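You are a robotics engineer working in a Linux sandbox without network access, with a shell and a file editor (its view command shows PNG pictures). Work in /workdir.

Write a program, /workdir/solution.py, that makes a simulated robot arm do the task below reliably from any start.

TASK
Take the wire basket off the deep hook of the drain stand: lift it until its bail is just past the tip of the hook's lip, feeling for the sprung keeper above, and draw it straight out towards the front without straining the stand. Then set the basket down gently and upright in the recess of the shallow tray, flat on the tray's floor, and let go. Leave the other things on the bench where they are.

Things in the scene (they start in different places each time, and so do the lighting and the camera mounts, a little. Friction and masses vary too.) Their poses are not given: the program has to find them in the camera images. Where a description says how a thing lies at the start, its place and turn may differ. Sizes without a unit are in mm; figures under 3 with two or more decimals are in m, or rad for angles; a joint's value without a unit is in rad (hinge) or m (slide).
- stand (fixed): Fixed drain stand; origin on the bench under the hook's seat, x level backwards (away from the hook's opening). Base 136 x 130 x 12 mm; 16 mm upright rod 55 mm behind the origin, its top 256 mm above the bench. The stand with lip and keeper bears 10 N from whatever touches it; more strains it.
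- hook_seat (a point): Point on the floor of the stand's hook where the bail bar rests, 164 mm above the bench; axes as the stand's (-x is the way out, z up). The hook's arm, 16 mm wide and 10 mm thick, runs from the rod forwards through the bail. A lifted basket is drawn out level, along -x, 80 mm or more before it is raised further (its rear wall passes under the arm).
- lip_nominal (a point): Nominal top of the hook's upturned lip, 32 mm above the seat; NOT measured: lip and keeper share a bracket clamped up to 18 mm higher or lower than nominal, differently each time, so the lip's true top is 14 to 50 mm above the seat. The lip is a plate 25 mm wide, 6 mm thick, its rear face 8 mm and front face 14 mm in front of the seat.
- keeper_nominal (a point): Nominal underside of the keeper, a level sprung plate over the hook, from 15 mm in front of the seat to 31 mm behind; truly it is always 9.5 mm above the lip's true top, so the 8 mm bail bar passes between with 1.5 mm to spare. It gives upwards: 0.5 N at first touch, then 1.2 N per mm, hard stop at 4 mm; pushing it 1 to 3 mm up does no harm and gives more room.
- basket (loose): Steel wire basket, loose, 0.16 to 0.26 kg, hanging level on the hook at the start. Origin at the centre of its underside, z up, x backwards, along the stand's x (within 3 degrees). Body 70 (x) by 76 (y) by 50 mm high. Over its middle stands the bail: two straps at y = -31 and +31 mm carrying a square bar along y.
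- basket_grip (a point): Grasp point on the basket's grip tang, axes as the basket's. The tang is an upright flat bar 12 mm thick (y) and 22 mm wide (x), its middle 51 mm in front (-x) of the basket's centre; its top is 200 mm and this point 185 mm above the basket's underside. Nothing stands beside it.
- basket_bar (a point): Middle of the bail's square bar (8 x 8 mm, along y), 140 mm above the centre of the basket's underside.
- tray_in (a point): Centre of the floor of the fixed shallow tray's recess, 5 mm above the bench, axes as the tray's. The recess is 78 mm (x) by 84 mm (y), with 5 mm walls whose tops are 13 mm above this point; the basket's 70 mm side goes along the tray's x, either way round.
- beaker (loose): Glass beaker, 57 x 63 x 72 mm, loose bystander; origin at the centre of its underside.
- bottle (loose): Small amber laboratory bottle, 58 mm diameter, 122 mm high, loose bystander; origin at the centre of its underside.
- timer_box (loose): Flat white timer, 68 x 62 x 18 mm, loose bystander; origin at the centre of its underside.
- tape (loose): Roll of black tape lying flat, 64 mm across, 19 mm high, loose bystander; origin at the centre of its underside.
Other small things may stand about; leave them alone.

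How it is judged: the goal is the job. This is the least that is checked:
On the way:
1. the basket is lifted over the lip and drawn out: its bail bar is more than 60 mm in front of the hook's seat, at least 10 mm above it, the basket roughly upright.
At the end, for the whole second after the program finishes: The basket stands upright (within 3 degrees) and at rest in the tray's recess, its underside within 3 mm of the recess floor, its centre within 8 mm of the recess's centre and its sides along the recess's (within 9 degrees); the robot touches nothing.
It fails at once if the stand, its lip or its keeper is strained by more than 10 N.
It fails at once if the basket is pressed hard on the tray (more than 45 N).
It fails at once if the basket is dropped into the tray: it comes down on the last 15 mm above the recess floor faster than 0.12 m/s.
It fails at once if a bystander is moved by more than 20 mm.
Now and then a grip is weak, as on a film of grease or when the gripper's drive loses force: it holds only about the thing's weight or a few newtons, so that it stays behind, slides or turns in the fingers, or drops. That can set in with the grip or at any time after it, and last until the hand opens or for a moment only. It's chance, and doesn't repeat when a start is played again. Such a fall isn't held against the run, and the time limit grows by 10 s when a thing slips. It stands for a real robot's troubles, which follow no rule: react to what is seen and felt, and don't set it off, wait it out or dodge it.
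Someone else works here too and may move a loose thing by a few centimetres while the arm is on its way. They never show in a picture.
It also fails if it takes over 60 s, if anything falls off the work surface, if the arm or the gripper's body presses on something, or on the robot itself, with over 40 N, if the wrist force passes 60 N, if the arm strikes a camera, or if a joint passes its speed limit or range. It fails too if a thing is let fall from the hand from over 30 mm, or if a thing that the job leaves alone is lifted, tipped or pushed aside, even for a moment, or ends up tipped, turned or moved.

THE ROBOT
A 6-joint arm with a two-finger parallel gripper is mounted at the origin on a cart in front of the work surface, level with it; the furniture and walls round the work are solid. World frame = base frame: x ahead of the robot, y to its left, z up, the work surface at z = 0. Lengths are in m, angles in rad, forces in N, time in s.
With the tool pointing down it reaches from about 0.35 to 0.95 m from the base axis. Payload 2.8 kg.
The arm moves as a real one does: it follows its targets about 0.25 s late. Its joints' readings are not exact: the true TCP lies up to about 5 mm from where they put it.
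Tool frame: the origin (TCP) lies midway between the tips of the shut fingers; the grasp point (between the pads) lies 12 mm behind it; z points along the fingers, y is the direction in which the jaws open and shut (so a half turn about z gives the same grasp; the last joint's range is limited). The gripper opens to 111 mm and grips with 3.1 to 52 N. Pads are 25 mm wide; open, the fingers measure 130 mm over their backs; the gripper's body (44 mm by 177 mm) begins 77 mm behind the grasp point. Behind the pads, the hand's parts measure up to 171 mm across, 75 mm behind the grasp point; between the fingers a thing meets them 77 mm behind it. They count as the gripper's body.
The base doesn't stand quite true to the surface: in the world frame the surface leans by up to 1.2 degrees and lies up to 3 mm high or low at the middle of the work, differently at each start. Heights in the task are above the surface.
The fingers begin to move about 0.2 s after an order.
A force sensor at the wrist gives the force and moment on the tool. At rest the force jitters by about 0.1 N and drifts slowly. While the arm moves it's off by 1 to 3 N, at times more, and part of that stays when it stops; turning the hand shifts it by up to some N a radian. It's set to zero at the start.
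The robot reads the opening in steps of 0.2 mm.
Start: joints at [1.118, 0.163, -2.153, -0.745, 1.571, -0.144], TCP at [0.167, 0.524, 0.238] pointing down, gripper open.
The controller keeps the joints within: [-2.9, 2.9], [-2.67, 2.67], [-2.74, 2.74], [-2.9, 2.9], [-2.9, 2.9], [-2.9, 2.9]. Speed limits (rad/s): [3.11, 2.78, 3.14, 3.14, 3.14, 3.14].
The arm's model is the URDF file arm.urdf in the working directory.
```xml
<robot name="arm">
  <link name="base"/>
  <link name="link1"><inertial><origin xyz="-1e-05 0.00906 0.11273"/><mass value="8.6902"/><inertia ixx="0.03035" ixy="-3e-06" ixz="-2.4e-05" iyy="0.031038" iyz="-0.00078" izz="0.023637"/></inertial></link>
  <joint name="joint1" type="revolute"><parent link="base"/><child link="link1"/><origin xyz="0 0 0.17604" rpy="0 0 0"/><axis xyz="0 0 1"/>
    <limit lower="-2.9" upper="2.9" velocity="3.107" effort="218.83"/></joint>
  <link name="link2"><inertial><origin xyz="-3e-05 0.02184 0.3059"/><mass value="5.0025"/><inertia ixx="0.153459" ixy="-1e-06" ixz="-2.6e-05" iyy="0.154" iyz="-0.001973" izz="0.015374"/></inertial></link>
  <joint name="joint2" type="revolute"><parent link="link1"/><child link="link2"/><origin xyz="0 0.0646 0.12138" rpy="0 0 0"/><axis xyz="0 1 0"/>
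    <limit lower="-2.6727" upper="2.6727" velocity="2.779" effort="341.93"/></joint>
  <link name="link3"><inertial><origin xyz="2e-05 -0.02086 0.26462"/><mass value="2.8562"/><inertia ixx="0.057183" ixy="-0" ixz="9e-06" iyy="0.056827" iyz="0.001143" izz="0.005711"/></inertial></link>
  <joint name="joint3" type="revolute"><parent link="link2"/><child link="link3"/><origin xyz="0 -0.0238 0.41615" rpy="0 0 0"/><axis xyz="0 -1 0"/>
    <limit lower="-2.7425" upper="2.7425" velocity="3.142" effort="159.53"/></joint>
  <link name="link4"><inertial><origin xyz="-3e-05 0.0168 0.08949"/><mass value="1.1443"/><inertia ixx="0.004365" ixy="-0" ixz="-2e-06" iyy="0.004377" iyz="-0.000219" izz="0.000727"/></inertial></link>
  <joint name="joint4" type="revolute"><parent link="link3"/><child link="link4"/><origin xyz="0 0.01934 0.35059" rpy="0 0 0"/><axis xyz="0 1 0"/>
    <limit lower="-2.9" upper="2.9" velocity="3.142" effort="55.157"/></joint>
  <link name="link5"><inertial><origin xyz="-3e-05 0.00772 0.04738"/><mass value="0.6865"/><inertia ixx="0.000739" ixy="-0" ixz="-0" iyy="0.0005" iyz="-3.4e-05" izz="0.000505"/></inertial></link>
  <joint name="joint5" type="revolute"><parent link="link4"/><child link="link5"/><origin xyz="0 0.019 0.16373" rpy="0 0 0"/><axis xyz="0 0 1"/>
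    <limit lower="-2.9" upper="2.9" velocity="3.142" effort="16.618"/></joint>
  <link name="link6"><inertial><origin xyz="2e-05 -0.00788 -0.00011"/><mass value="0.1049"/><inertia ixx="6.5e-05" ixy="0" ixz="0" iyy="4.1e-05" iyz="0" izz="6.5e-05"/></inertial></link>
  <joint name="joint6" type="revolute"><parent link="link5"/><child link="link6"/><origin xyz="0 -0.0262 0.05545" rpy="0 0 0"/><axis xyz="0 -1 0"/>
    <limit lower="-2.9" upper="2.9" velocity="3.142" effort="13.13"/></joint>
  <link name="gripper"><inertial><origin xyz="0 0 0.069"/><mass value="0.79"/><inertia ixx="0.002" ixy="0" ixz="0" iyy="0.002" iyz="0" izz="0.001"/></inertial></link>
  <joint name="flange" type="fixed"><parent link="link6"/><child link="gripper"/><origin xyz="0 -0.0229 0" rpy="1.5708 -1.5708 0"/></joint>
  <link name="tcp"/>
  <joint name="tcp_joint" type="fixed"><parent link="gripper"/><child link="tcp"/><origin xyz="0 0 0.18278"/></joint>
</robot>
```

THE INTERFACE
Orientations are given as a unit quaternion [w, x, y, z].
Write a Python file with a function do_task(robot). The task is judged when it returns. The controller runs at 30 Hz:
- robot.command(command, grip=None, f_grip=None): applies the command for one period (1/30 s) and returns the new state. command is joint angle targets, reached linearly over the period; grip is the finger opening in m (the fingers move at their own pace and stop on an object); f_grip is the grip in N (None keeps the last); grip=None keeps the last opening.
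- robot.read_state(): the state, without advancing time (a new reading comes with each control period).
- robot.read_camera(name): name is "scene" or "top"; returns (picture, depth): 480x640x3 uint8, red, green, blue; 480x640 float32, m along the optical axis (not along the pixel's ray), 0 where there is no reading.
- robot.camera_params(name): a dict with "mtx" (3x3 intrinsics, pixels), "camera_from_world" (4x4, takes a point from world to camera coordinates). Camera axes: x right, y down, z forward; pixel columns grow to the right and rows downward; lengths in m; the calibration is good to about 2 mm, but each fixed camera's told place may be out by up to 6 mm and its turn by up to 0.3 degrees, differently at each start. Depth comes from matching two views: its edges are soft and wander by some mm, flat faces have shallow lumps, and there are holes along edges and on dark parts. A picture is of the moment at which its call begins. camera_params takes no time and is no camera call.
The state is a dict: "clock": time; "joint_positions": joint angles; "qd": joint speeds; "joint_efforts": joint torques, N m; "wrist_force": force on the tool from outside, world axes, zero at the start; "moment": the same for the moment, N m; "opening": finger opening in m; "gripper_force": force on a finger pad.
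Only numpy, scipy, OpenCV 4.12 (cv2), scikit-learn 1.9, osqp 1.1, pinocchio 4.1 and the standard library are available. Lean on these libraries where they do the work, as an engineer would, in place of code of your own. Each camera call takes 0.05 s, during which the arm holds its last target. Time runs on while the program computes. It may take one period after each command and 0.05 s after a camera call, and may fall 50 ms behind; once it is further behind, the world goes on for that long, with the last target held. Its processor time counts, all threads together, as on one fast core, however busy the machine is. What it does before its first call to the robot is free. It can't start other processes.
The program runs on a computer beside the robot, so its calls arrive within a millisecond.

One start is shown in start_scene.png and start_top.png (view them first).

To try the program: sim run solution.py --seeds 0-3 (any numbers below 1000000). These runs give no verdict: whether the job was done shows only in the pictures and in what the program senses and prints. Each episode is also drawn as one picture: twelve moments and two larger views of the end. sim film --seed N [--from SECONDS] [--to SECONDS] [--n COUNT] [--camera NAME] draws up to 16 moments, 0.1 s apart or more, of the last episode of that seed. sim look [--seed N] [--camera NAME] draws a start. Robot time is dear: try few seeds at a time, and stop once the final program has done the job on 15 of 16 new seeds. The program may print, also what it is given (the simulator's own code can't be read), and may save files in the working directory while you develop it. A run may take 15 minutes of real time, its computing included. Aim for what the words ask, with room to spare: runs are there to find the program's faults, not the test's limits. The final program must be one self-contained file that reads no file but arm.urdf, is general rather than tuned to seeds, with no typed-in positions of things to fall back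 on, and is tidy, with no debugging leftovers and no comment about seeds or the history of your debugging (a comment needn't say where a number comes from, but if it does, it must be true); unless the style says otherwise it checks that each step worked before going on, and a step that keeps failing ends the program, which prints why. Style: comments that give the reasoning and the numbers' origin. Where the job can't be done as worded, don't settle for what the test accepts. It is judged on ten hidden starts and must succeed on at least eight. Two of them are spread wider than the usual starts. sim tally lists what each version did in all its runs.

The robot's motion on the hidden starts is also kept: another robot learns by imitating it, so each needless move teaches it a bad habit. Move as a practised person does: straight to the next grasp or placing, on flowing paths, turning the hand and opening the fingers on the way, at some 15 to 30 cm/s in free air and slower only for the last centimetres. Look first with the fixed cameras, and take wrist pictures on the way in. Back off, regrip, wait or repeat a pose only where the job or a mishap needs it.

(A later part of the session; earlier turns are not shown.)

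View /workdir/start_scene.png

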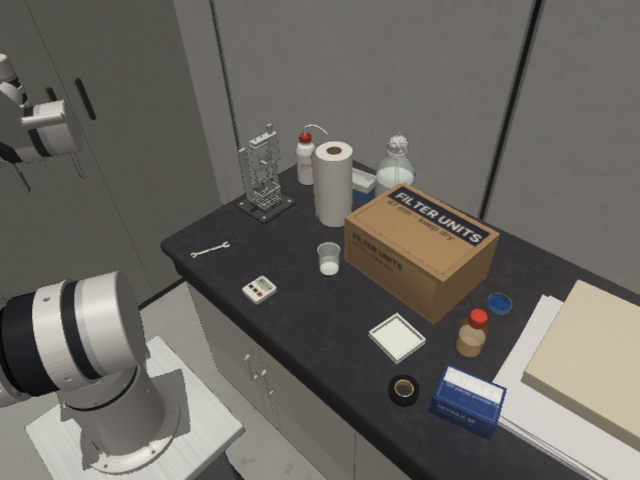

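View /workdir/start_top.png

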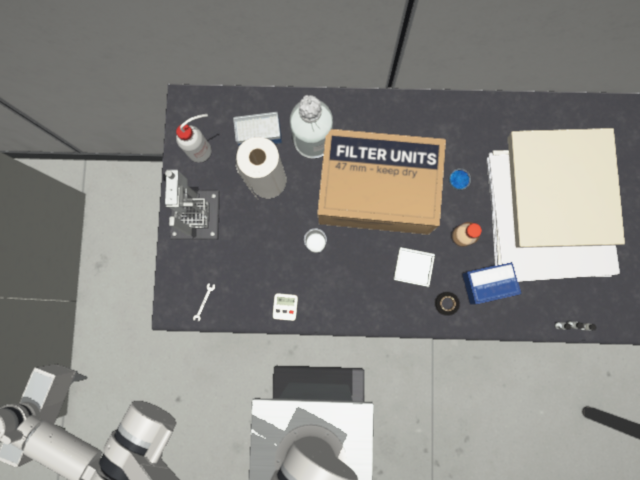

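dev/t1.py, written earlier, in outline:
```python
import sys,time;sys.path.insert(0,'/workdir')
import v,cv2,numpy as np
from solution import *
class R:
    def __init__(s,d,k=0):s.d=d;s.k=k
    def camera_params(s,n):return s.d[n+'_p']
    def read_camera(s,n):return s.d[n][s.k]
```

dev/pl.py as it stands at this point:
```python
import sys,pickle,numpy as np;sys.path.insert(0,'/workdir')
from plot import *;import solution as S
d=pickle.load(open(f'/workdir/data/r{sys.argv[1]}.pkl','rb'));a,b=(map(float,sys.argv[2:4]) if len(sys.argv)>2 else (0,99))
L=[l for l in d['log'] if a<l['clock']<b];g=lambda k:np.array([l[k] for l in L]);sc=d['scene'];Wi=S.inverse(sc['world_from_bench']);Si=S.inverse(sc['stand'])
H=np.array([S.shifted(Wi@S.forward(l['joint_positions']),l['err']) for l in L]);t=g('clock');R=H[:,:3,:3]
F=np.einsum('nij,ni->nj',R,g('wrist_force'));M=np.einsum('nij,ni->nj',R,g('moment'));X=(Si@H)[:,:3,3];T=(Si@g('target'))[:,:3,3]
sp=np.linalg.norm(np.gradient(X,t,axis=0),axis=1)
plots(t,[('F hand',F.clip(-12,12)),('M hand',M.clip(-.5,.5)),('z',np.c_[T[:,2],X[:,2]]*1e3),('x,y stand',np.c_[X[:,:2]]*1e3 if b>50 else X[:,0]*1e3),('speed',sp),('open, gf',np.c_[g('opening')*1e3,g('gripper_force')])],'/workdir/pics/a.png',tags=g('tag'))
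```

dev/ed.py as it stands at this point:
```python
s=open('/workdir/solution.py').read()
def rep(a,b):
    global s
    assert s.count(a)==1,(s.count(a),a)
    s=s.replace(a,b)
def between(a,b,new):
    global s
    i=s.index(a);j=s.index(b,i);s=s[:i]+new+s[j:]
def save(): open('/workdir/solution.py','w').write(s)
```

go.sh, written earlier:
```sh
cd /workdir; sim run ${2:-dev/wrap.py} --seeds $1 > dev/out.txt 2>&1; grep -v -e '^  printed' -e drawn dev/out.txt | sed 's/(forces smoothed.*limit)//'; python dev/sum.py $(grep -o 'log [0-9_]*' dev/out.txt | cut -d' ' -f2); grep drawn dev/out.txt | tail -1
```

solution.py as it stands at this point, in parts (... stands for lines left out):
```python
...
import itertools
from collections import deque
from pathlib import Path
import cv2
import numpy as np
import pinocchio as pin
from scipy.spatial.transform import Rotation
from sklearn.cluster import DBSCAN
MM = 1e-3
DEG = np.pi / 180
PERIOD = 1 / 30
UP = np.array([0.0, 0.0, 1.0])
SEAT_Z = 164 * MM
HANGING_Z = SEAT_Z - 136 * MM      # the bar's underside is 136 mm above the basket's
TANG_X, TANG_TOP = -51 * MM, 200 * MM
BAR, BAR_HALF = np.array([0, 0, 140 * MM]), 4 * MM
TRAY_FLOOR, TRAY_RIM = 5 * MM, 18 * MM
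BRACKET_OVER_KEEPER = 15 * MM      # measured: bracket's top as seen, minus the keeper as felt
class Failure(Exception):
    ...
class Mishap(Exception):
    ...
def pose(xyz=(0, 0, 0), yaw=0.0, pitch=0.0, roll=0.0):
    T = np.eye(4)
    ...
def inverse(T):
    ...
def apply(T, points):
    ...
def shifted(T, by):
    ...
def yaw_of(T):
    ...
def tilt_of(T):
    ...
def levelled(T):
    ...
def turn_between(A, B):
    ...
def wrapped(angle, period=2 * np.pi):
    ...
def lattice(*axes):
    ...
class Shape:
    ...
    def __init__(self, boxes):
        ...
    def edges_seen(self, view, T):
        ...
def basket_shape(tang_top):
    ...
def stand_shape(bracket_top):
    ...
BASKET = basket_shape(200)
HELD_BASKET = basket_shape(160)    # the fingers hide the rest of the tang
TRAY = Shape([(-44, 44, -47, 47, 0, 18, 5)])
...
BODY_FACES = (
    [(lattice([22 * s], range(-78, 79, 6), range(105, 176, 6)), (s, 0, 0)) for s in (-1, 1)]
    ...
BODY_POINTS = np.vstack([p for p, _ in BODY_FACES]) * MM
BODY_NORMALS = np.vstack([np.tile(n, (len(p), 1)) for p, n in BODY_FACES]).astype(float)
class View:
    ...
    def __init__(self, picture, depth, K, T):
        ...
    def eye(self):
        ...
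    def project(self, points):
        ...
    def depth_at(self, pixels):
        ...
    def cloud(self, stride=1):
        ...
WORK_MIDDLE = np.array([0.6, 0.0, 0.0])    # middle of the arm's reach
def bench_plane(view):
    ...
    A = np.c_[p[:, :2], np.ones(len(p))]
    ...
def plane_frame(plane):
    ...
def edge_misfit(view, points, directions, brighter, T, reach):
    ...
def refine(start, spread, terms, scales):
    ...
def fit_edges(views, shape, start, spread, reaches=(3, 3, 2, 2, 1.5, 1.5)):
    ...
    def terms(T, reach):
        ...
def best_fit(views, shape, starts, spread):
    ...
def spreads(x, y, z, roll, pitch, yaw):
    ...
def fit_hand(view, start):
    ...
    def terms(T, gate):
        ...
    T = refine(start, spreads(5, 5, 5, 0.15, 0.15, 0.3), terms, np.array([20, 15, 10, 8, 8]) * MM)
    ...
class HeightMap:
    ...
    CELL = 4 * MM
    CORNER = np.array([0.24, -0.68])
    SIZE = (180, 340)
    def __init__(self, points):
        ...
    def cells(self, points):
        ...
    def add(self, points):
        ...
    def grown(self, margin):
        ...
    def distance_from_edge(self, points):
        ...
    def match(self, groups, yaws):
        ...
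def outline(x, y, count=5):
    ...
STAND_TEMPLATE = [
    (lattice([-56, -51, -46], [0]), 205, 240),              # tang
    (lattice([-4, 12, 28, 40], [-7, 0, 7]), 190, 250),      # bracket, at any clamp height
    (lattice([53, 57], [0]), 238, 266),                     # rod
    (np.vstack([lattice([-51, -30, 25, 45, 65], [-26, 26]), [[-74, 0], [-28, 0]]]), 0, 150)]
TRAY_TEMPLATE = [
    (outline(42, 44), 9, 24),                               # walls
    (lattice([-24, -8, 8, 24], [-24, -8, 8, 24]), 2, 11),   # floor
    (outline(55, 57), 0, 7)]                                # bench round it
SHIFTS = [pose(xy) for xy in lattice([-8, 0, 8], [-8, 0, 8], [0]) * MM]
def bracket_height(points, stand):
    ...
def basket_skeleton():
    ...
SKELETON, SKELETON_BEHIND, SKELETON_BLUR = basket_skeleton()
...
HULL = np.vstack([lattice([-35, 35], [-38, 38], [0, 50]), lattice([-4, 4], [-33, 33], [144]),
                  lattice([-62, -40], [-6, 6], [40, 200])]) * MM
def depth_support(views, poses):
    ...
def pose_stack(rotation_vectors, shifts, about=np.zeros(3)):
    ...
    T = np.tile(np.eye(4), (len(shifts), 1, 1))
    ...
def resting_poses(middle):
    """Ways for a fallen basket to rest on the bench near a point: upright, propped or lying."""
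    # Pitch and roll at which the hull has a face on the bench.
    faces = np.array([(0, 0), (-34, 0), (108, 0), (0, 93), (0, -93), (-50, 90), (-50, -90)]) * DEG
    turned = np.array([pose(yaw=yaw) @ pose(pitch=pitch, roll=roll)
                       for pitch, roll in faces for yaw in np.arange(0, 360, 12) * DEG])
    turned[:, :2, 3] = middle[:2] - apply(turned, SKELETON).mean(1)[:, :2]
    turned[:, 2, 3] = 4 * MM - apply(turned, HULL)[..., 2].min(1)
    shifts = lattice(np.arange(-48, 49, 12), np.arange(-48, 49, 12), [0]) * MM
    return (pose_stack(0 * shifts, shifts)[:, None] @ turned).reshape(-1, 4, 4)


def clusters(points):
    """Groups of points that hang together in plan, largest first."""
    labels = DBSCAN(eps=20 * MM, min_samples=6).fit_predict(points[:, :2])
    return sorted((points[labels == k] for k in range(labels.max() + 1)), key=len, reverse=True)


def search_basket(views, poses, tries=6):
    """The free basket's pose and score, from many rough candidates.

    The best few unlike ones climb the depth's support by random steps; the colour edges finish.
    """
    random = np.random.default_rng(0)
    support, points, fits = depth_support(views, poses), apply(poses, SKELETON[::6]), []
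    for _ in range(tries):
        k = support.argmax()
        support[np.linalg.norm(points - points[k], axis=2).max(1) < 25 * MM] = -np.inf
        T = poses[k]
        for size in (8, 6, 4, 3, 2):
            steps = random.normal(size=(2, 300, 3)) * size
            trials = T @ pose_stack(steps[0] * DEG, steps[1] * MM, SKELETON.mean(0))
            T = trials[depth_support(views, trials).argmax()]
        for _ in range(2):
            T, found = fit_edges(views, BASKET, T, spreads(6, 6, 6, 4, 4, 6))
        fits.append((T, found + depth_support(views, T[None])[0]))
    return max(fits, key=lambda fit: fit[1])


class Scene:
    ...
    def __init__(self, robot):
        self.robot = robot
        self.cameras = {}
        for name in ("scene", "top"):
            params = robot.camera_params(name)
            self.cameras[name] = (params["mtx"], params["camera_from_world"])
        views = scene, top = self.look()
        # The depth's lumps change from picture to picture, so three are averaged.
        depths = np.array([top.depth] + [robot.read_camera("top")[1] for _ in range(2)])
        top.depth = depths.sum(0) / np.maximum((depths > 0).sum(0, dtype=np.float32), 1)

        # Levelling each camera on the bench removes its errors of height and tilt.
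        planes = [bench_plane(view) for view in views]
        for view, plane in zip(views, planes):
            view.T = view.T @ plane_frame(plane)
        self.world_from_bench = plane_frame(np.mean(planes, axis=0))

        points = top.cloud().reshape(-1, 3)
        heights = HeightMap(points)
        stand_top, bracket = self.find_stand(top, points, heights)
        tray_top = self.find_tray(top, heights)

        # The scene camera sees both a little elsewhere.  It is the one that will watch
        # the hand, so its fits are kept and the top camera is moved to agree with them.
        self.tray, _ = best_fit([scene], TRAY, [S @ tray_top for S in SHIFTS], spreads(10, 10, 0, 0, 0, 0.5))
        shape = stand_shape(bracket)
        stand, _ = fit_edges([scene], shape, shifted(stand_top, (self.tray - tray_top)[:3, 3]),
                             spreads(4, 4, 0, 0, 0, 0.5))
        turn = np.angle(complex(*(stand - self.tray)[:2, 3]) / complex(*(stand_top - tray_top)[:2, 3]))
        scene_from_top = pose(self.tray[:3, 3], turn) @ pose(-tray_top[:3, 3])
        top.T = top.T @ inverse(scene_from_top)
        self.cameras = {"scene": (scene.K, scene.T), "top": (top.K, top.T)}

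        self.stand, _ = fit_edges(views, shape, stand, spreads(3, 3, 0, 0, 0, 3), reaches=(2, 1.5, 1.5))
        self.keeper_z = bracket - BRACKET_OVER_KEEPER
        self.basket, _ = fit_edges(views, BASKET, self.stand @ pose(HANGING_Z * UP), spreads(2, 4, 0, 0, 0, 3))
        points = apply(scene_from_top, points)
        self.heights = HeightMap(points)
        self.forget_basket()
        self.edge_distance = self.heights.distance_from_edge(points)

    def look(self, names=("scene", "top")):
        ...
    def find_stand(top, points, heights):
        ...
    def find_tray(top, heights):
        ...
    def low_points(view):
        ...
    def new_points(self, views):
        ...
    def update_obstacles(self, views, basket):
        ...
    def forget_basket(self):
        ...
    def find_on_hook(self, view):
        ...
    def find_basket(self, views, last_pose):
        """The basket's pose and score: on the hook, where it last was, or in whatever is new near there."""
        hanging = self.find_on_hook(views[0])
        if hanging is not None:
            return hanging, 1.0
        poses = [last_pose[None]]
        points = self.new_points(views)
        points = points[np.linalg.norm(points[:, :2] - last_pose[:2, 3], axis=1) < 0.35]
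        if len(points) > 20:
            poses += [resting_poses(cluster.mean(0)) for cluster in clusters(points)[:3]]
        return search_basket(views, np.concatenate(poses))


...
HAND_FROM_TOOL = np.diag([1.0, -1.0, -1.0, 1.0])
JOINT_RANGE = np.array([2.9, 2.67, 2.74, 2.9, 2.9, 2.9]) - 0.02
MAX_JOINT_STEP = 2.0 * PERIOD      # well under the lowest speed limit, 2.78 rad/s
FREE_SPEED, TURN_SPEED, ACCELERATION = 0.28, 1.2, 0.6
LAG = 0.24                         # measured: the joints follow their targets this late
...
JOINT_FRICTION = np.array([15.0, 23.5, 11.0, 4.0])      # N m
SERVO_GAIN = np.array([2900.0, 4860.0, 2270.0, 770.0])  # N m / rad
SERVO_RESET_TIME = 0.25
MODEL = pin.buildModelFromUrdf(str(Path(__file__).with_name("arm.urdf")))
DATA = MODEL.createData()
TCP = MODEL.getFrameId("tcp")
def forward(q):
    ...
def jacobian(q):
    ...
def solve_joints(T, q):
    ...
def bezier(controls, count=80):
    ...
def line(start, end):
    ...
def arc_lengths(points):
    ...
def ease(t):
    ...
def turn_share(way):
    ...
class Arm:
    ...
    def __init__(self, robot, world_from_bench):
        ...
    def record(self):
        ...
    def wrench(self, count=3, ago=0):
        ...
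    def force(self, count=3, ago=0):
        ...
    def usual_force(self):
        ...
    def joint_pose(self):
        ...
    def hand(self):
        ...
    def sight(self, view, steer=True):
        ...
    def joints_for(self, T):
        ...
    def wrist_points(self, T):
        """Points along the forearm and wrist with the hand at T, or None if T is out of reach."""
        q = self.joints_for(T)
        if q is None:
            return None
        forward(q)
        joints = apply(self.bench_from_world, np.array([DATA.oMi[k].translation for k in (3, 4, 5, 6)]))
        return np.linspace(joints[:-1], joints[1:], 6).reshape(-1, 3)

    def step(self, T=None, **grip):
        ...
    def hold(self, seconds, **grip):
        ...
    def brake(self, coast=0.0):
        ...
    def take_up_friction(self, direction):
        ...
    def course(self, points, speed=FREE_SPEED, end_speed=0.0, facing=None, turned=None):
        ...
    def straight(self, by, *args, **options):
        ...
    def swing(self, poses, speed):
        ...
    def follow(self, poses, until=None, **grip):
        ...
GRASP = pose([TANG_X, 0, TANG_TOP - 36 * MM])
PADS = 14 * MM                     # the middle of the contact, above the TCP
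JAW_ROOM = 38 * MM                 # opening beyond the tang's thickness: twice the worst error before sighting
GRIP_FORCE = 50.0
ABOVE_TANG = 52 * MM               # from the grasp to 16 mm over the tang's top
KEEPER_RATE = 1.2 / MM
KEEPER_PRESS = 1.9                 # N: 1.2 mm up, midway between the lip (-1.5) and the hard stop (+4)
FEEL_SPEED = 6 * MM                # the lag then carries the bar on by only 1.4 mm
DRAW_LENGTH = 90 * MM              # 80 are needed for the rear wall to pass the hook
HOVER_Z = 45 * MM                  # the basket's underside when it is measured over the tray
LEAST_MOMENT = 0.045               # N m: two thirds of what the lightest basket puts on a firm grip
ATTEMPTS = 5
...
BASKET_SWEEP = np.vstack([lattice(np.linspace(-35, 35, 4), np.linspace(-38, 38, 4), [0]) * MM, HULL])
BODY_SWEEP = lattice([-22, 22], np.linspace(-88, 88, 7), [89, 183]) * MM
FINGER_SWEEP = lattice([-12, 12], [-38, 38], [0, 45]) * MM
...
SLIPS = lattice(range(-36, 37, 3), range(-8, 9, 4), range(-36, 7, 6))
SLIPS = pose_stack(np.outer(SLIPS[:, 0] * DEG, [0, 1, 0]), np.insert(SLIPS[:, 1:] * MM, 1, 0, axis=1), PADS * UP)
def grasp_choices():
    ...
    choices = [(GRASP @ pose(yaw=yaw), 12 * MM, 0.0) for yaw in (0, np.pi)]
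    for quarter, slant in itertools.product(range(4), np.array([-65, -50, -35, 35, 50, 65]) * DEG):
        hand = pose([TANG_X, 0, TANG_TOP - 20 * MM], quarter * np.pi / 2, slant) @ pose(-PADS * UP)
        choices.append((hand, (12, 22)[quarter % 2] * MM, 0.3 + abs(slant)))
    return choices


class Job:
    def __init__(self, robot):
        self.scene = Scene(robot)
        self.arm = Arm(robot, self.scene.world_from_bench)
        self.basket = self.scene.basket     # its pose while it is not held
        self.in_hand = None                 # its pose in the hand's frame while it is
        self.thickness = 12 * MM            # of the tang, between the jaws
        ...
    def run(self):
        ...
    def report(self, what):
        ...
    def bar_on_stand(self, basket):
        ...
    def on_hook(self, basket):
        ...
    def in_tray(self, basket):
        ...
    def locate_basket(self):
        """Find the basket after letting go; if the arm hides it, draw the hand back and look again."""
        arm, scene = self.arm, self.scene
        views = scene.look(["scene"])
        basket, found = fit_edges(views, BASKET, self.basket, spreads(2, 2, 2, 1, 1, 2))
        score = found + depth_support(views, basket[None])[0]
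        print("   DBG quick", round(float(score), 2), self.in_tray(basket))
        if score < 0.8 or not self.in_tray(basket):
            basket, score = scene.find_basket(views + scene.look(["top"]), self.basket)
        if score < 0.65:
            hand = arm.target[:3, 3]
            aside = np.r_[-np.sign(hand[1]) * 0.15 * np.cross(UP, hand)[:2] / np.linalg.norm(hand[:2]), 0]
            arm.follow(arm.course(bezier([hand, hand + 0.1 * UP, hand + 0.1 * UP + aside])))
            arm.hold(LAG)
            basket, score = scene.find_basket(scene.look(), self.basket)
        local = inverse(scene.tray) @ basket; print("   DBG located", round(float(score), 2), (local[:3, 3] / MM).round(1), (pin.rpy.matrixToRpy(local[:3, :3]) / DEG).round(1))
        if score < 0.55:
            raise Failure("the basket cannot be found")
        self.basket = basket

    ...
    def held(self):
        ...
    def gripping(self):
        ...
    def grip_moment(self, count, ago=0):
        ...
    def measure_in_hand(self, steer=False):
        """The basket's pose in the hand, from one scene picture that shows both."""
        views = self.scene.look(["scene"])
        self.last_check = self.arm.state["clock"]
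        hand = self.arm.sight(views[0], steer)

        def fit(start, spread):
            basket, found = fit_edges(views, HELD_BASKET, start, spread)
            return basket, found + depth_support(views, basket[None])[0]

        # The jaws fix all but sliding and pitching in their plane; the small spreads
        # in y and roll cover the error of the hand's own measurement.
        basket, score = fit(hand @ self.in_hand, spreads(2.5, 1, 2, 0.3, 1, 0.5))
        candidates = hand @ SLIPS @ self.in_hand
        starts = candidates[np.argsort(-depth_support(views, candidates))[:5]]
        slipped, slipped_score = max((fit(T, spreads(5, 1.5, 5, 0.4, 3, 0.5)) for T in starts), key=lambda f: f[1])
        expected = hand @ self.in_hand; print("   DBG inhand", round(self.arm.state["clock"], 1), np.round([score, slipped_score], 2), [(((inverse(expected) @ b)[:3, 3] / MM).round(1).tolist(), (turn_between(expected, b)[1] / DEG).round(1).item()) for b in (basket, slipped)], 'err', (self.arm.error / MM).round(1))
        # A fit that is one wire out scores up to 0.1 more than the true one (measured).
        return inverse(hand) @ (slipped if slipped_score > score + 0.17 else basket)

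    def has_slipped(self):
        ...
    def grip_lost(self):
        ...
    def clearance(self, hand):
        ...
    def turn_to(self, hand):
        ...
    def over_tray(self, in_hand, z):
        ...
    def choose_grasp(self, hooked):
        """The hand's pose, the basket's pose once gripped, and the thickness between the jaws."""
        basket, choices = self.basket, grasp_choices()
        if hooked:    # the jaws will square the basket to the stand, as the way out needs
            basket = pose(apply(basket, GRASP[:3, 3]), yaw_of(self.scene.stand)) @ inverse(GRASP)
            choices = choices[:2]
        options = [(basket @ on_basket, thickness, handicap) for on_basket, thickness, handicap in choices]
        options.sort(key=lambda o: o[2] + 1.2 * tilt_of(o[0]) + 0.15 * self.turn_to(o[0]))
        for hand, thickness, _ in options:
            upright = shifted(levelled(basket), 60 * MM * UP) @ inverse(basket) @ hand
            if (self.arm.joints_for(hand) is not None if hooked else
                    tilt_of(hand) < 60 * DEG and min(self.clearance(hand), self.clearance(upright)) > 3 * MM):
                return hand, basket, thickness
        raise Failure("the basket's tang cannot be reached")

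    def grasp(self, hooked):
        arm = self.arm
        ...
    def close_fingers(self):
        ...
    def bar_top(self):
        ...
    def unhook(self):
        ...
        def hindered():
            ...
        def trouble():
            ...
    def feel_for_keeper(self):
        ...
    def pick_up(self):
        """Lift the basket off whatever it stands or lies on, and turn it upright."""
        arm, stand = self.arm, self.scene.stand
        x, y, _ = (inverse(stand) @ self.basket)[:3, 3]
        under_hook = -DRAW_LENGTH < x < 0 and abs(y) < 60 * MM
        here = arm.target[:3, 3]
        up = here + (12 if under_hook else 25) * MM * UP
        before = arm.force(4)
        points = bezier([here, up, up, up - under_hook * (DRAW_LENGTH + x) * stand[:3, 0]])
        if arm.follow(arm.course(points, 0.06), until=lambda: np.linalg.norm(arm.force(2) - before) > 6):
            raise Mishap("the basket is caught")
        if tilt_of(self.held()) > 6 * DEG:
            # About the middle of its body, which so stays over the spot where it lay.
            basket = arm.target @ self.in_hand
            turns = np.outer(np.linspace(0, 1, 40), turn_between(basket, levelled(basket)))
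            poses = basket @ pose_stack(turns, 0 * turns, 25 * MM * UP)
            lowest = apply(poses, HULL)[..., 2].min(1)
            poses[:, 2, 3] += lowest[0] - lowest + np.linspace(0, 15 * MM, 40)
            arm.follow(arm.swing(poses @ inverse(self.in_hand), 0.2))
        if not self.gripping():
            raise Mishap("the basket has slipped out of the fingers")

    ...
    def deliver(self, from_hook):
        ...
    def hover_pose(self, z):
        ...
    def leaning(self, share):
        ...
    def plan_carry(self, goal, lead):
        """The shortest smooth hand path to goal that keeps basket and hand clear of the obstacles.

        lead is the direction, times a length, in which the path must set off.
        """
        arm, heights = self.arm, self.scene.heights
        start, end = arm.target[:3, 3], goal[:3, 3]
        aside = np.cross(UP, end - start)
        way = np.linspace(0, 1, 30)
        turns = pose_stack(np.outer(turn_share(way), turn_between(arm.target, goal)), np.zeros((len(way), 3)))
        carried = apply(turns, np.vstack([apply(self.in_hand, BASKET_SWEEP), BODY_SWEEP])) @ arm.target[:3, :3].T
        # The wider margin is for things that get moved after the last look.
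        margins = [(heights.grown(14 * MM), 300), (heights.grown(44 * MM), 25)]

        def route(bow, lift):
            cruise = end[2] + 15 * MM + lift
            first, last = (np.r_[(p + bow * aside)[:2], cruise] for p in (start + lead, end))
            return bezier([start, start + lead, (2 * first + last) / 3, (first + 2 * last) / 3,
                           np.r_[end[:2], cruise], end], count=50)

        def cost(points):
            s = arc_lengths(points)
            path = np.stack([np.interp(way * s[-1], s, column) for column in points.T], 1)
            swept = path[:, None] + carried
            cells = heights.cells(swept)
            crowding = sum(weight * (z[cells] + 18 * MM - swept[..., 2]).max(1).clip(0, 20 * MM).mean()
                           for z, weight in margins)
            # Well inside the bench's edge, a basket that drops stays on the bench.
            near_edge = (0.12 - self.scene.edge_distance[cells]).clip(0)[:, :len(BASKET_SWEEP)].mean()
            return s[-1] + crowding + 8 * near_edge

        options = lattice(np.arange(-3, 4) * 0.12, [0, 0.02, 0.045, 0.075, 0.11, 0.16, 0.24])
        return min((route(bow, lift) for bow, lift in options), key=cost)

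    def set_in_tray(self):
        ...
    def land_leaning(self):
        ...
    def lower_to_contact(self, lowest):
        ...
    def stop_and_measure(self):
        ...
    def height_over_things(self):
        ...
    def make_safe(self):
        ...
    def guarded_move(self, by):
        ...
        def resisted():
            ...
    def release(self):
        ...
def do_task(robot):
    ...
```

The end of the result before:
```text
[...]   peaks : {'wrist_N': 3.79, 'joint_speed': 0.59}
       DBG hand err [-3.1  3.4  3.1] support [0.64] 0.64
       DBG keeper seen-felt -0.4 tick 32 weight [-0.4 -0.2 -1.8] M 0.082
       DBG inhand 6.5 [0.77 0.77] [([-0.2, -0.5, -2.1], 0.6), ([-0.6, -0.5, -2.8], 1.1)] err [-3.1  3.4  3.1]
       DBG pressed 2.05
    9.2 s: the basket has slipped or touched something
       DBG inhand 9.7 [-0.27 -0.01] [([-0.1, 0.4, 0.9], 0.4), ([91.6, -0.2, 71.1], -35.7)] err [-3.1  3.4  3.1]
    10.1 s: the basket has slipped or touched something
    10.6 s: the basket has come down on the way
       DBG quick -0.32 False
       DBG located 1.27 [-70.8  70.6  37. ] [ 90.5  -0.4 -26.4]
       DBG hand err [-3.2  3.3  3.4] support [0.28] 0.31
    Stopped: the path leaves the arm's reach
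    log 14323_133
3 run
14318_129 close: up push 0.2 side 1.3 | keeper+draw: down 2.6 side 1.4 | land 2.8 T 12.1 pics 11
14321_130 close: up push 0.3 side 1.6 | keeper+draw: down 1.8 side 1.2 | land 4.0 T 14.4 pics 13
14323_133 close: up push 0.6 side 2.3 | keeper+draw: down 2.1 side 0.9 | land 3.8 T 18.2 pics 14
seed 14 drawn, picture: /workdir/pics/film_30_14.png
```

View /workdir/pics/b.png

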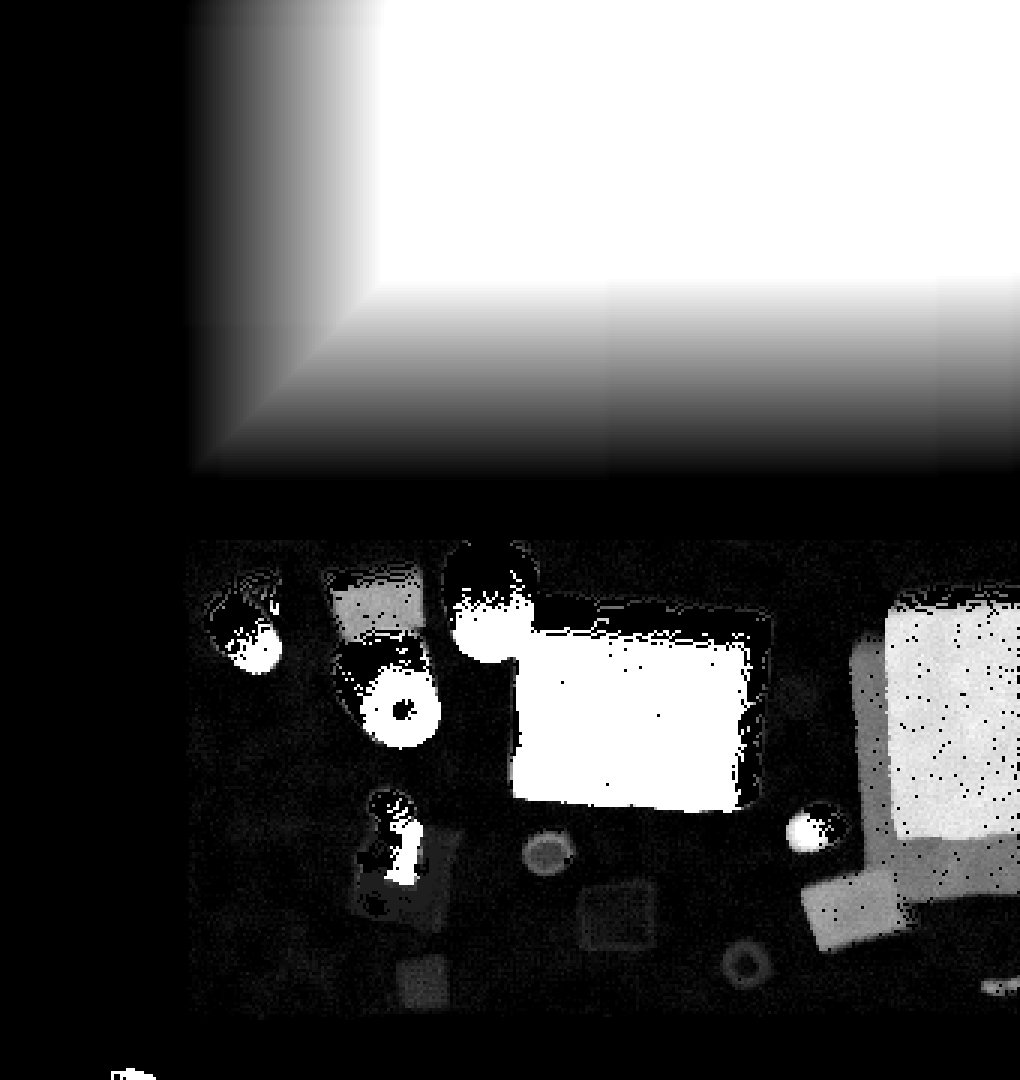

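```bash
cd /workdir/dev; cat > k.py <<'E'
import sys,pickle,numpy as np,cv2,time;sys.path.insert(0,'/workdir')
import solution as S
from solution import *
from t1 import draw
np.set_printoptions(precision=2,suppress=True,linewidth=220)
class Replay:
    def __init__(s,d):s.d=d;s.i=0
    def camera_params(s,n):return s.d['par'][n]
    def read_camera(s,n):
        s.i+=1;assert s.d['pics'][s.i-1][0]==n;return s.d['pics'][s.i-1][3]
    def read_state(s):return s.d['pics'][0][2]
def setup(n):
    d=pickle.load(open(f'/workdir/data/r{n}.pkl','rb'));J=Job(Replay(d));sc=J.scene;P=d['pics']
    i=[i for i,p in enumerate(P) if p[1]=='grasp' and p[0]=='top'][0]
    V=lambda i:[View(*P[k][3],*sc.cameras[P[k][0]]) for k in(i-1,i)]
    sc.update_obstacles(V(i),J.basket)
    i=[i for i,p in enumerate(P) if p[1]=='locate_basket' and p[0]=='top'][0]
    l=[l for l in d['log'] if l['clock']<=P[i][2]['clock']];last=[x for x in l if x['in_hand'] is not None][-1]
    J.arm.q=l[-1]['joint_positions'];J.arm.target=l[-1]['target'];J.arm.error_applied=l[-1]['err']
    return J,V(i),last['target']@last['in_hand']
if __name__=='__main__':
  ims=[]
  for n in sys.argv[1:]:
    J,V,last=setup(n);t=time.process_time();B,s=J.scene.find_basket(V,last);print(n,'%.2f'%s,B[:3,3],pin.rpy.matrixToRpy(B[:3,:3])/DEG,'%.2fs'%(time.process_time()-t))
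    c=apply(B,np.array([-.02,0,.08]));ims.append(np.vstack([draw(v,[(BASKET,B)],c,(80,70),3) for v in V]))
    for G,th,h in grasp_choices():
        H=B@G
        if tilt_of(H)<65*DEG:print('   tilt %.0f'%(tilt_of(H)/DEG),th,'%.2f'%h,'clear %.3f'%J.clearance(H),'upright %.3f'%J.clearance(shifted(levelled(B),.06*UP)@G))
  cv2.imwrite('../pics/a.png',np.hstack(ims))
E
python k.py 14318_129 14321_130 14323_133; python pl.py 14323_133 8 20; cp ../pics/a.png ../pics/b.png;  python k.py 14318_129 14321_130 14323_133 >/dev/null
```

View /workdir/pics/a.png

View /workdir/pics/film_30_14.png

```text
14318_129 0.97 [0.44 0.3  0.05] [-92.05   3.74  47.29] 1.13s
   tilt 27 0.022 1.43 clear -0.273 upright 0.263
   tilt 42 0.022 1.17 clear -0.301 upright 0.260
   tilt 57 0.022 0.91 clear -0.363 upright 0.260
   tilt 57 0.022 0.91 clear -0.363 upright 0.260
   tilt 42 0.022 1.17 clear -0.301 upright 0.260
   tilt 27 0.022 1.43 clear -0.273 upright 0.263
14321_130 0.53 [ 0.36 -0.07  0.05] [ 87.27 -56.36 171.61] 0.68s
   tilt 60 0.012 0.91 clear -0.041 upright 0.268
   tilt 49 0.012 1.17 clear -0.041 upright -inf
   tilt 40 0.012 1.43 clear -0.040 upright -inf
   tilt 64 0.022 1.17 clear -0.218 upright 0.270
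   tilt 59 0.022 1.43 clear -0.218 upright 0.271
   tilt 40 0.012 1.43 clear -0.040 upright -inf
   tilt 49 0.012 1.17 clear -0.041 upright -inf
   tilt 60 0.012 0.91 clear -0.041 upright 0.268
   tilt 59 0.022 1.43 clear -0.218 upright -inf
   tilt 64 0.022 1.17 clear -0.218 upright -inf
14323_133 1.27 [ 0.4  -0.18  0.04] [ 90.48  -0.38 -25.  ] 0.76s
   tilt 55 0.022 0.91 clear 0.017 upright 0.254
   tilt 40 0.022 1.17 clear 0.016 upright 0.254
   tilt 25 0.022 1.43 clear 0.017 upright 0.257
   tilt 25 0.022 1.43 clear 0.017 upright 0.257
   tilt 40 0.022 1.17 clear 0.016 upright 0.254
   tilt 55 0.022 0.91 clear 0.017 upright 0.254
```

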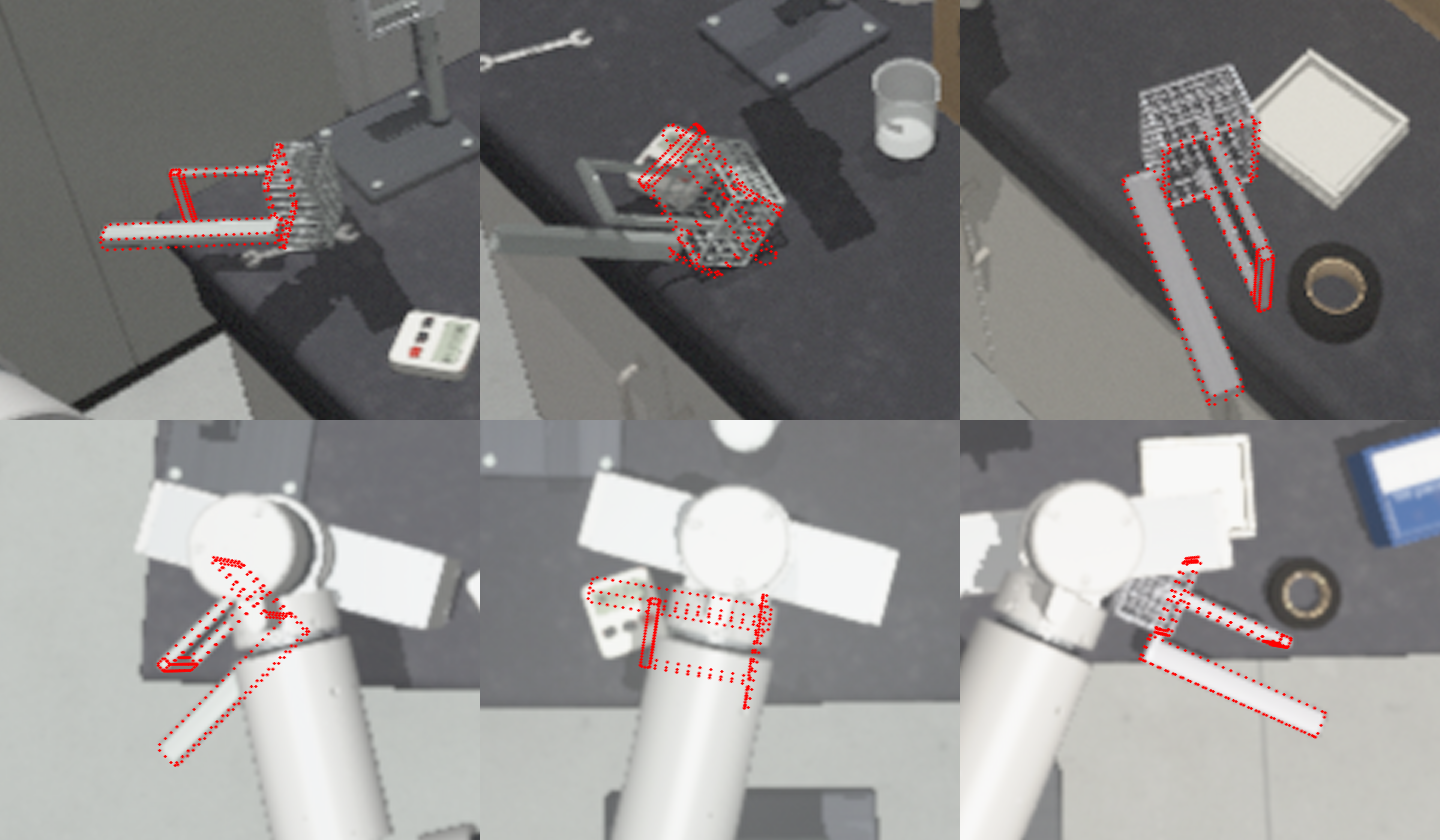

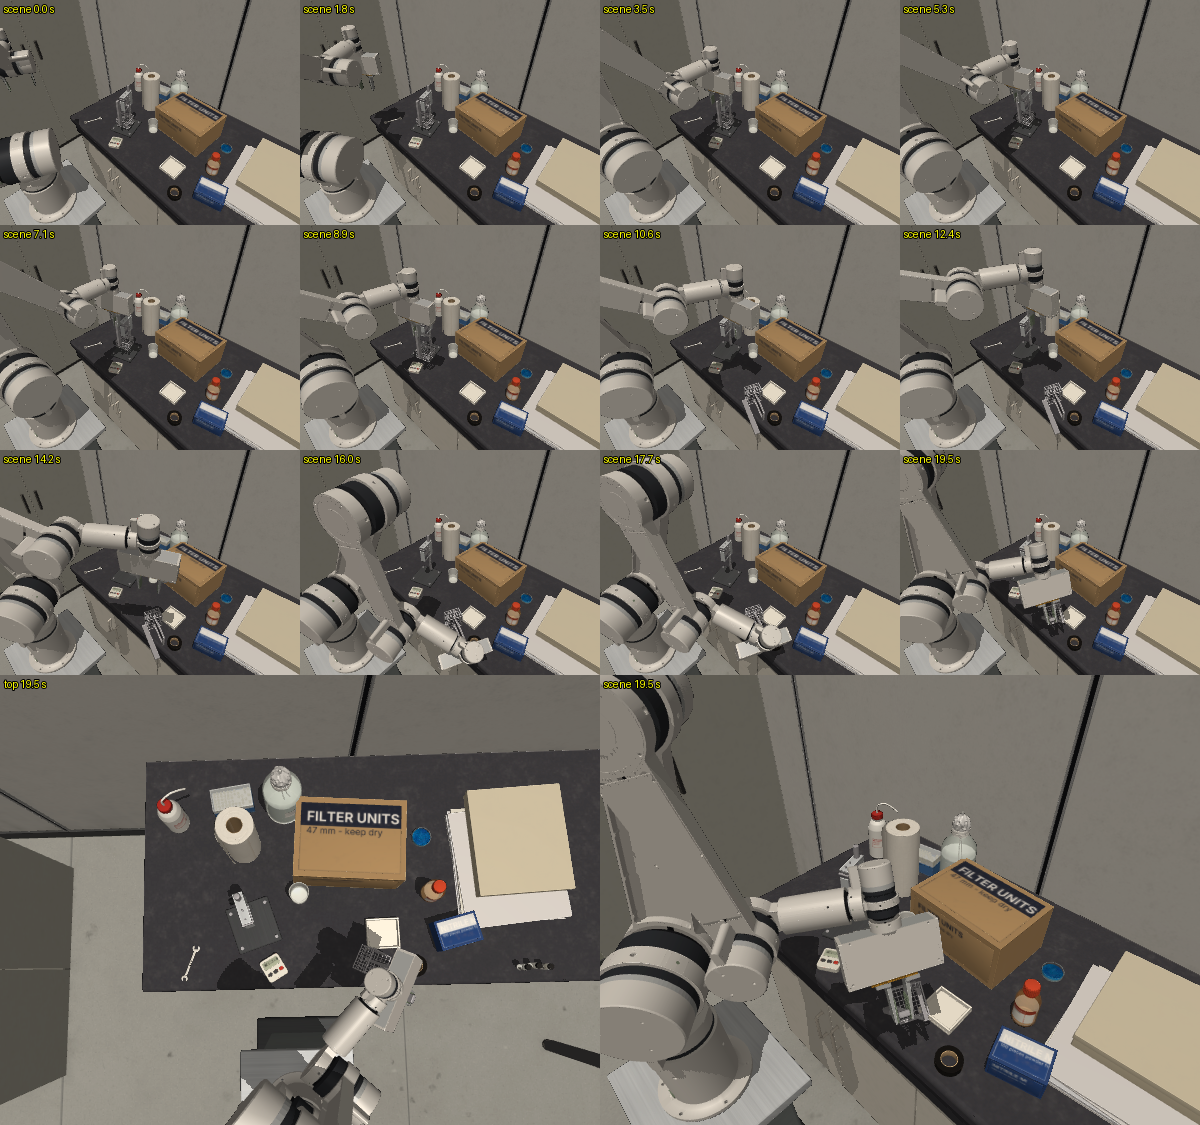

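```bash
cd /workdir/dev; python - <<'E'
from ed import *
rep('''        self.edge_distance = self.heights.distance_from_edge(points)
''','''        self.edge_distance = self.heights.distance_from_edge(points)
        self.heights.z[self.edge_distance == 0] = 0    # what stands beside the bench is the arm itself
''')
rep('''        return inverse(hand) @ (slipped if slipped_score > score + 0.17 else basket)
''','''        if max(score, slipped_score) < 0.6:    # hidden: true fits score 0.8 or more (measured)
            return self.in_hand
        return inverse(hand) @ (slipped if slipped_score > score + 0.17 else basket)
''')
rep("        if score < 0.65:\n","        if score < 0.85:\n")
rep('''        if score < 0.55:''','''        if score < 0.7:''')
rep('''    faces = np.array([(0, 0), (-34, 0), (108, 0), (0, 93), (0, -93), (-50, 90), (-50, -90)]) * DEG''',
'''    faces = np.array([(0, 0), (-34, 0), (108, 0), (0, 93), (0, -93), (-50, 90), (-50, -90),
                      (60, 0), (0, 65), (0, -65), (-35, 60), (-35, -60)]) * DEG''')
rep("    # Pitch and roll at which the hull has a face on the bench.","    # Pitch and roll: seven with a face of the hull on the bench, five as if leaning on something.")
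rep("np.arange(-48, 49, 12), np.arange(-48, 49, 12)","np.arange(-42, 43, 14), np.arange(-42, 43, 14)")
rep("def search_basket(views, poses, tries=6)","def search_basket(views, poses, tries=10)")
rep('''clusters(points)[:3]]''','''clusters(points)[:2]]''')
rep('''        points = points[np.linalg.norm(points[:, :2] - last_pose[:2, 3], axis=1) < 0.35]
''','''        points = points[np.linalg.norm(points[:, :2] - last_pose[:2, 3], axis=1) < 0.4]
''')
between('        for hand, thickness, _ in options:','        raise Failure("the basket\'s tang','''        for hand, thickness, _ in options:
            if self.arm.joints_for(hand) is None:
                continue
            if hooked:
                return hand, basket, thickness
            way = [hand, *righting(shifted(basket, 25 * MM * UP))[::6] @ inverse(basket) @ hand]
            if tilt_of(hand) < 60 * DEG and all(self.clearance(T) > 3 * MM for T in way):
                return hand, basket, thickness
''')
between('            # About the middle of its body','        if not self.gripping():','''            arm.follow(arm.swing(righting(arm.target @ self.in_hand) @ inverse(self.in_hand), 0.2))
''')
rep('''class Job:''','''def righting(basket):
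    """Poses that turn a lifted basket upright about the middle of its body, over the spot where it lay."""
    turns = np.outer(np.linspace(0, 1, 37), turn_between(basket, levelled(basket)))
    poses = basket @ pose_stack(turns, 0 * turns, 25 * MM * UP)
    lowest = apply(poses, HULL)[..., 2].min(1)
    poses[:, 2, 3] += lowest[0] - lowest + np.linspace(0, 15 * MM, len(poses))
    return poses


class Job:''')
rep('''        # The wider margin is for things that get moved after the last look.
        margins = [(heights.grown(14 * MM), 300), (heights.grown(44 * MM), 25)]''','''        # Thin rims such as the beaker's read up to a quarter too low (measured).
        # The wider margin is for things that get moved after the last look.
        margins = [(np.minimum(1.3 * z, z + 20 * MM), weight)
                   for z, weight in ((heights.grown(14 * MM), 300), (heights.grown(44 * MM), 25))]''')
save()
E
sed -i 's/grip=.014/grip=.017/' fault.py
cat >> k.py <<'E'
  for n in sys.argv[1:]:
    J,V,last=setup(n);J.basket,s=J.scene.find_basket(V,last)
    for G,th,h in grasp_choices():
        H=J.basket@G
        if tilt_of(H)<60*DEG:
            print(n,'%.0f'%(tilt_of(H)/DEG),J.arm.joints_for(H),np.array([J.clearance(T@G) for T in righting(shifted(J.basket,.025*UP))[::6]]))
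E
python k.py 14318_129 14321_130 14323_133 | grep -v '  tilt'; python - <<'E'
import pickle,numpy as np
d=pickle.load(open('/workdir/data/r14323_133.pkl','rb'));print(d['log'][-1]['cmd'],d['log'][-1]['tag'])
E
```

```text
14318_129 0.97 [0.44 0.3  0.05] [-92.11   3.75  47.21] 1.00s
14321_130 0.59 [ 0.38 -0.09  0.05] [ 88.27 -50.32 179.22] 0.83s
14323_133 1.28 [ 0.4  -0.18  0.04] [ 90.47  -0.37 -25.02] 0.82s
14318_129 27 [ 0.99  0.74 -2.4  -1.42  1.1  -1.39] [0.05 0.1  0.14 0.17 0.19 0.2  0.2 ]
14318_129 42 [ 1.08  0.75 -2.33 -1.23  0.86 -1.24] [0.05 0.09 0.14 0.17 0.19 0.2  0.2 ]
14318_129 57 [ 1.14  0.75 -2.24 -0.91  0.65 -1.02] [0.05 0.09 0.14 0.17 0.19 0.2  0.2 ]
14318_129 57 [ 1.14  0.75 -2.24 -0.91  0.65  2.12] [0.05 0.09 0.14 0.17 0.19 0.2  0.2 ]
14318_129 42 [ 1.08  0.75 -2.33 -1.23  0.86  1.91] [0.05 0.09 0.14 0.17 0.19 0.2  0.2 ]
14318_129 27 [ 0.99  0.74 -2.4  -1.41  1.1   1.75] [0.05 0.1  0.14 0.17 0.19 0.2  0.2 ]
14321_130 53 [ 0.43  1.44 -2.46 -2.56  0.68  2.19] [-0.02  0.04  -inf  -inf  -inf  -inf  -inf]
14321_130 45 None [-inf -inf -inf -inf -inf -inf -inf]
14321_130 60 [ 0.26  0.74 -1.83 -0.02  1.12  1.75] [-0.13 -0.09 -0.04  0.04  0.15  0.19  0.2 ]
14321_130 54 [ 0.17  0.71 -1.86 -0.08  1.31  1.68] [-0.16 -0.1  -0.04  0.11  0.15  0.18  0.2 ]
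14321_130 45 None [-inf -inf -inf -inf -inf -inf -inf]
14321_130 53 [ 0.43  1.44 -2.46 -2.56  0.68 -0.95] [-0.02  0.04  -inf  -inf  -inf  -inf  -inf]
14321_130 54 [ 0.17  0.71 -1.86 -0.08  1.31 -1.46] [-0.16 -0.1  -0.04  0.11  0.15  0.18  -inf]
14321_130 60 [ 0.26  0.74 -1.83 -0.02  1.12 -1.39] [-0.13 -0.09 -0.04  0.04  0.15  0.19  -inf]
14323_133 55 [-1.34  0.6  -2.12 -0.31  2.12 -2.73] [0.04 0.09 0.13 0.17 0.19 0.2  0.2 ]
14323_133 40 [-1.29  0.54 -2.32 -0.73  2.02 -2.56] [0.04 0.09 0.13 0.17 0.19 0.2  0.2 ]
14323_133 25 [-1.22  0.57 -2.48 -1.17  1.89 -2.41] [0.04 0.09 0.14 0.17 -inf 0.2  0.2 ]
14323_133 25 [-1.22  0.57 -2.48 -1.17  1.89  0.73] [0.04 0.09 0.14 0.17 -inf 0.2  0.2 ]
14323_133 40 [-1.29  0.54 -2.32 -0.73  2.02  0.58] [0.04 0.09 0.13 0.17 0.19 0.2  0.2 ]
14323_133 55 [-1.34  0.6  -2.12 -0.31  2.12  0.41] [0.04 0.09 0.13 0.17 0.19 0.2  0.2 ]
[-0.72555282  0.20551994 -2.71829399 -1.50212576  1.1601154  -1.89279599] pick_up
```

```bash
cd /workdir/dev; python - <<'E'
from ed import *
rep('''or None if T is out of reach."""
        q = self.joints_for(T)
        if q is None:''','''or None if T is hardly in reach."""
        q = self.joints_for(T)
        if q is None or (np.abs(q) > JOINT_RANGE - 0.04).any():''')
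save()
E
f(){ echo "$2" > /workdir/dev/fault.json; echo "=== $2"; bash /workdir/dev/go.sh $1 dev/fault.py | grep -v -e 'hand err' -e keeper -e pressed; }
f 12-15 '["deliver",0.8,0,0.55]'
```

```text
=== ["deliver",0.8,0,0.55]
seed 12: ran (28.42 s, 2.3 s of it while the program computed)
  peaks : {'wrist_N': 15.14, 'joint_speed': 0.56}
       DBG inhand 6.2 [0.93 0.96] [([-0.1, 0.0, 0.6], 0.2), ([-0.1, 0.2, 0.3], 0.1)] err [-0.6  0.4  3.1]
    9.0 s: the basket has slipped or touched something
    9.5 s: the basket has come down on the way
       DBG quick -0.09 False
       DBG located 0.91 [ 274.  -446.    45.8] [ -92.1    3.8 -108.6]
       DBG inhand 17.9 [0.73 0.71] [([2.5, 0.1, 2.4], 0.0), ([2.7, -0.2, 3.1], -0.5)] err [-0.6  0.4  3.1]
       DBG inhand 18.2 [0.7  0.69] [([4.4, -1.8, 1.7], 0.6), ([-2.2, -2.2, -5.4], -0.3)] err [-0.6  0.4  3.1]
       DBG inhand 18.9 [0.68 0.7 ] [([4.1, -0.5, 2.2], -0.1), ([0.7, 2.7, -7.2], -0.3)] err [-0.6  0.4  3.1]
       DBG inhand 19.1 [0.58 0.59] [([1.4, 0.9, 3.2], 0.5), ([2.5, 3.9, 5.1], -0.2)] err [-0.6  0.4  3.1]
       DBG inhand 19.4 [0.43 0.46] [([-0.2, 0.7, 2.1], -0.5), ([0.1, -5.9, 7.5], -0.2)] err [-0.6  0.4  3.1]
       DBG inhand 19.7 [0.37 0.41] [([1.8, 0.6, 2.7], -0.3), ([0.2, -5.7, -5.2], -1.2)] err [-0.6  0.4  3.1]
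       DBG inhand 20.4 [0.24 0.27] [([-0.4, -0.4, -1.3], -0.2), ([1.3, -2.2, -13.5], -0.3)] err [-0.6  0.4  3.1]
       DBG inhand 20.6 [0.2  0.26] [([-0.3, 0.0, -0.0], -0.1), ([0.1, -21.1, -11.9], -0.3)] err [ 1.4 -2.3  2.3]
       DBG landed z 1.0 [-1.1  0.4]
       DBG quick 0.21 True
       DBG located 0.94 [-2.2  1.1  6.4] [   0.2   -0.2 -179.9]
    The basket stands in the tray.
    log 14420_295
seed 13: ran (18.65 s, 0.63 s of it while the program computed)
  peaks : {'wrist_N': 3.94, 'joint_speed': 0.2}
       DBG inhand 4.8 [0.88 1.09] [([-2.7, -0.8, -4.3], -0.0), ([-13.9, -0.5, -5.8], 5.1)] err [-1.4  0.9  3.6]
    4.9 s: the basket slipped or caught on the way up
       DBG inhand 5.4 [0.62 1.05] [([-0.0, -0.6, -2.5], -0.7), ([-11.7, 0.4, -9.9], 4.1)] err [-1.4  0.9  3.6]
       DBG quick 0.75 False
       DBG located 1.0 [ 114.1 -449.8   28. ] [   0.   -0. -158.]
       DBG inhand 11.7 [0.91 1.01] [([-3.3, -0.1, -2.0], 0.7), ([-9.8, -0.2, -2.2], 3.4)] err [-1.6  0.8  3.6]
    14.5 s: the basket has slipped or touched something
    15.0 s: the basket has come down on the way
       DBG quick -0.25 False
       DBG located 1.33 [ 172.9 -133.1   39.8] [ 90.5  -0.5 157.1]
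    Stopped: the basket's tang cannot be reached
    log 14415_299
seed 14: ran (24.03 s, 0.83 s of it while the program computed)
  peaks : {'wrist_N': 10.57, 'joint_speed': 0.57}
       DBG inhand 6.5 [0.77 0.77] [([-0.2, -0.5, -2.1], 0.6), ([-0.6, -0.5, -2.8], 1.1)] err [-3.1  3.4  3.1]
    9.2 s: the basket has slipped or touched something
    9.7 s: the basket has come down on the way
       DBG quick -0.4 False
       DBG located 1.31 [-70.4  70.   37.5] [ 90.3  -0.2 -26.9]
       DBG inhand 18.4 [1.35 1.37] [([0.6, 1.3, 2.6], 0.3), ([0.1, 0.1, 5.6], 0.1)] err [-3.1  3.4  3.1]
       DBG inhand 18.6 [1.39 1.41] [([0.3, 0.5, 1.6], 0.3), ([-0.1, -0.3, 3.3], 0.3)] err [-3.1  3.4  3.1]
       DBG inhand 19.2 [1.32 1.32] [([-0.3, 0.6, 0.5], 0.0), ([-0.2, 0.7, 0.1], 0.0)] err [-3.1  3.4  3.1]
       DBG inhand 19.6 [1.05 1.03] [([-0.1, 0.2, -0.3], 0.3), ([0.2, 0.5, -1.0], 0.4)] err [-2.2  3.9  3.7]
       DBG landed z 4.2 [ 0.4 -0.5]
       DBG quick 1.22 True
       DBG located 1.22 [0.4 0.5 3.7] [ 0.3  0.1 -0. ]
    The basket stands in the tray.
    log 14413_298
seed 15: ran (13.67 s, 0.81 s of it while the program computed)
  peaks : {'wrist_N': 4.99, 'joint_speed': 0.25}
       DBG inhand 6.6 [1.12 1.13] [([-1.7, 0.3, 1.3], 0.1), ([-2.5, -0.7, 2.6], 0.0)] err [ 1.3 -2.6  2.2]
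    9.3 s: the basket has slipped or touched something
    9.8 s: the basket has come down on the way
       DBG quick -0.13 False
       DBG located 1.24 [-121.5 -106.3   38.6] [  90.2   -0.9 -112.2]
    Stopped: the basket's tang cannot be reached
    log 14420_300
4 run
14415_299 early slip
seed 15 drawn, picture: /workdir/pics/film_34_15.png
```

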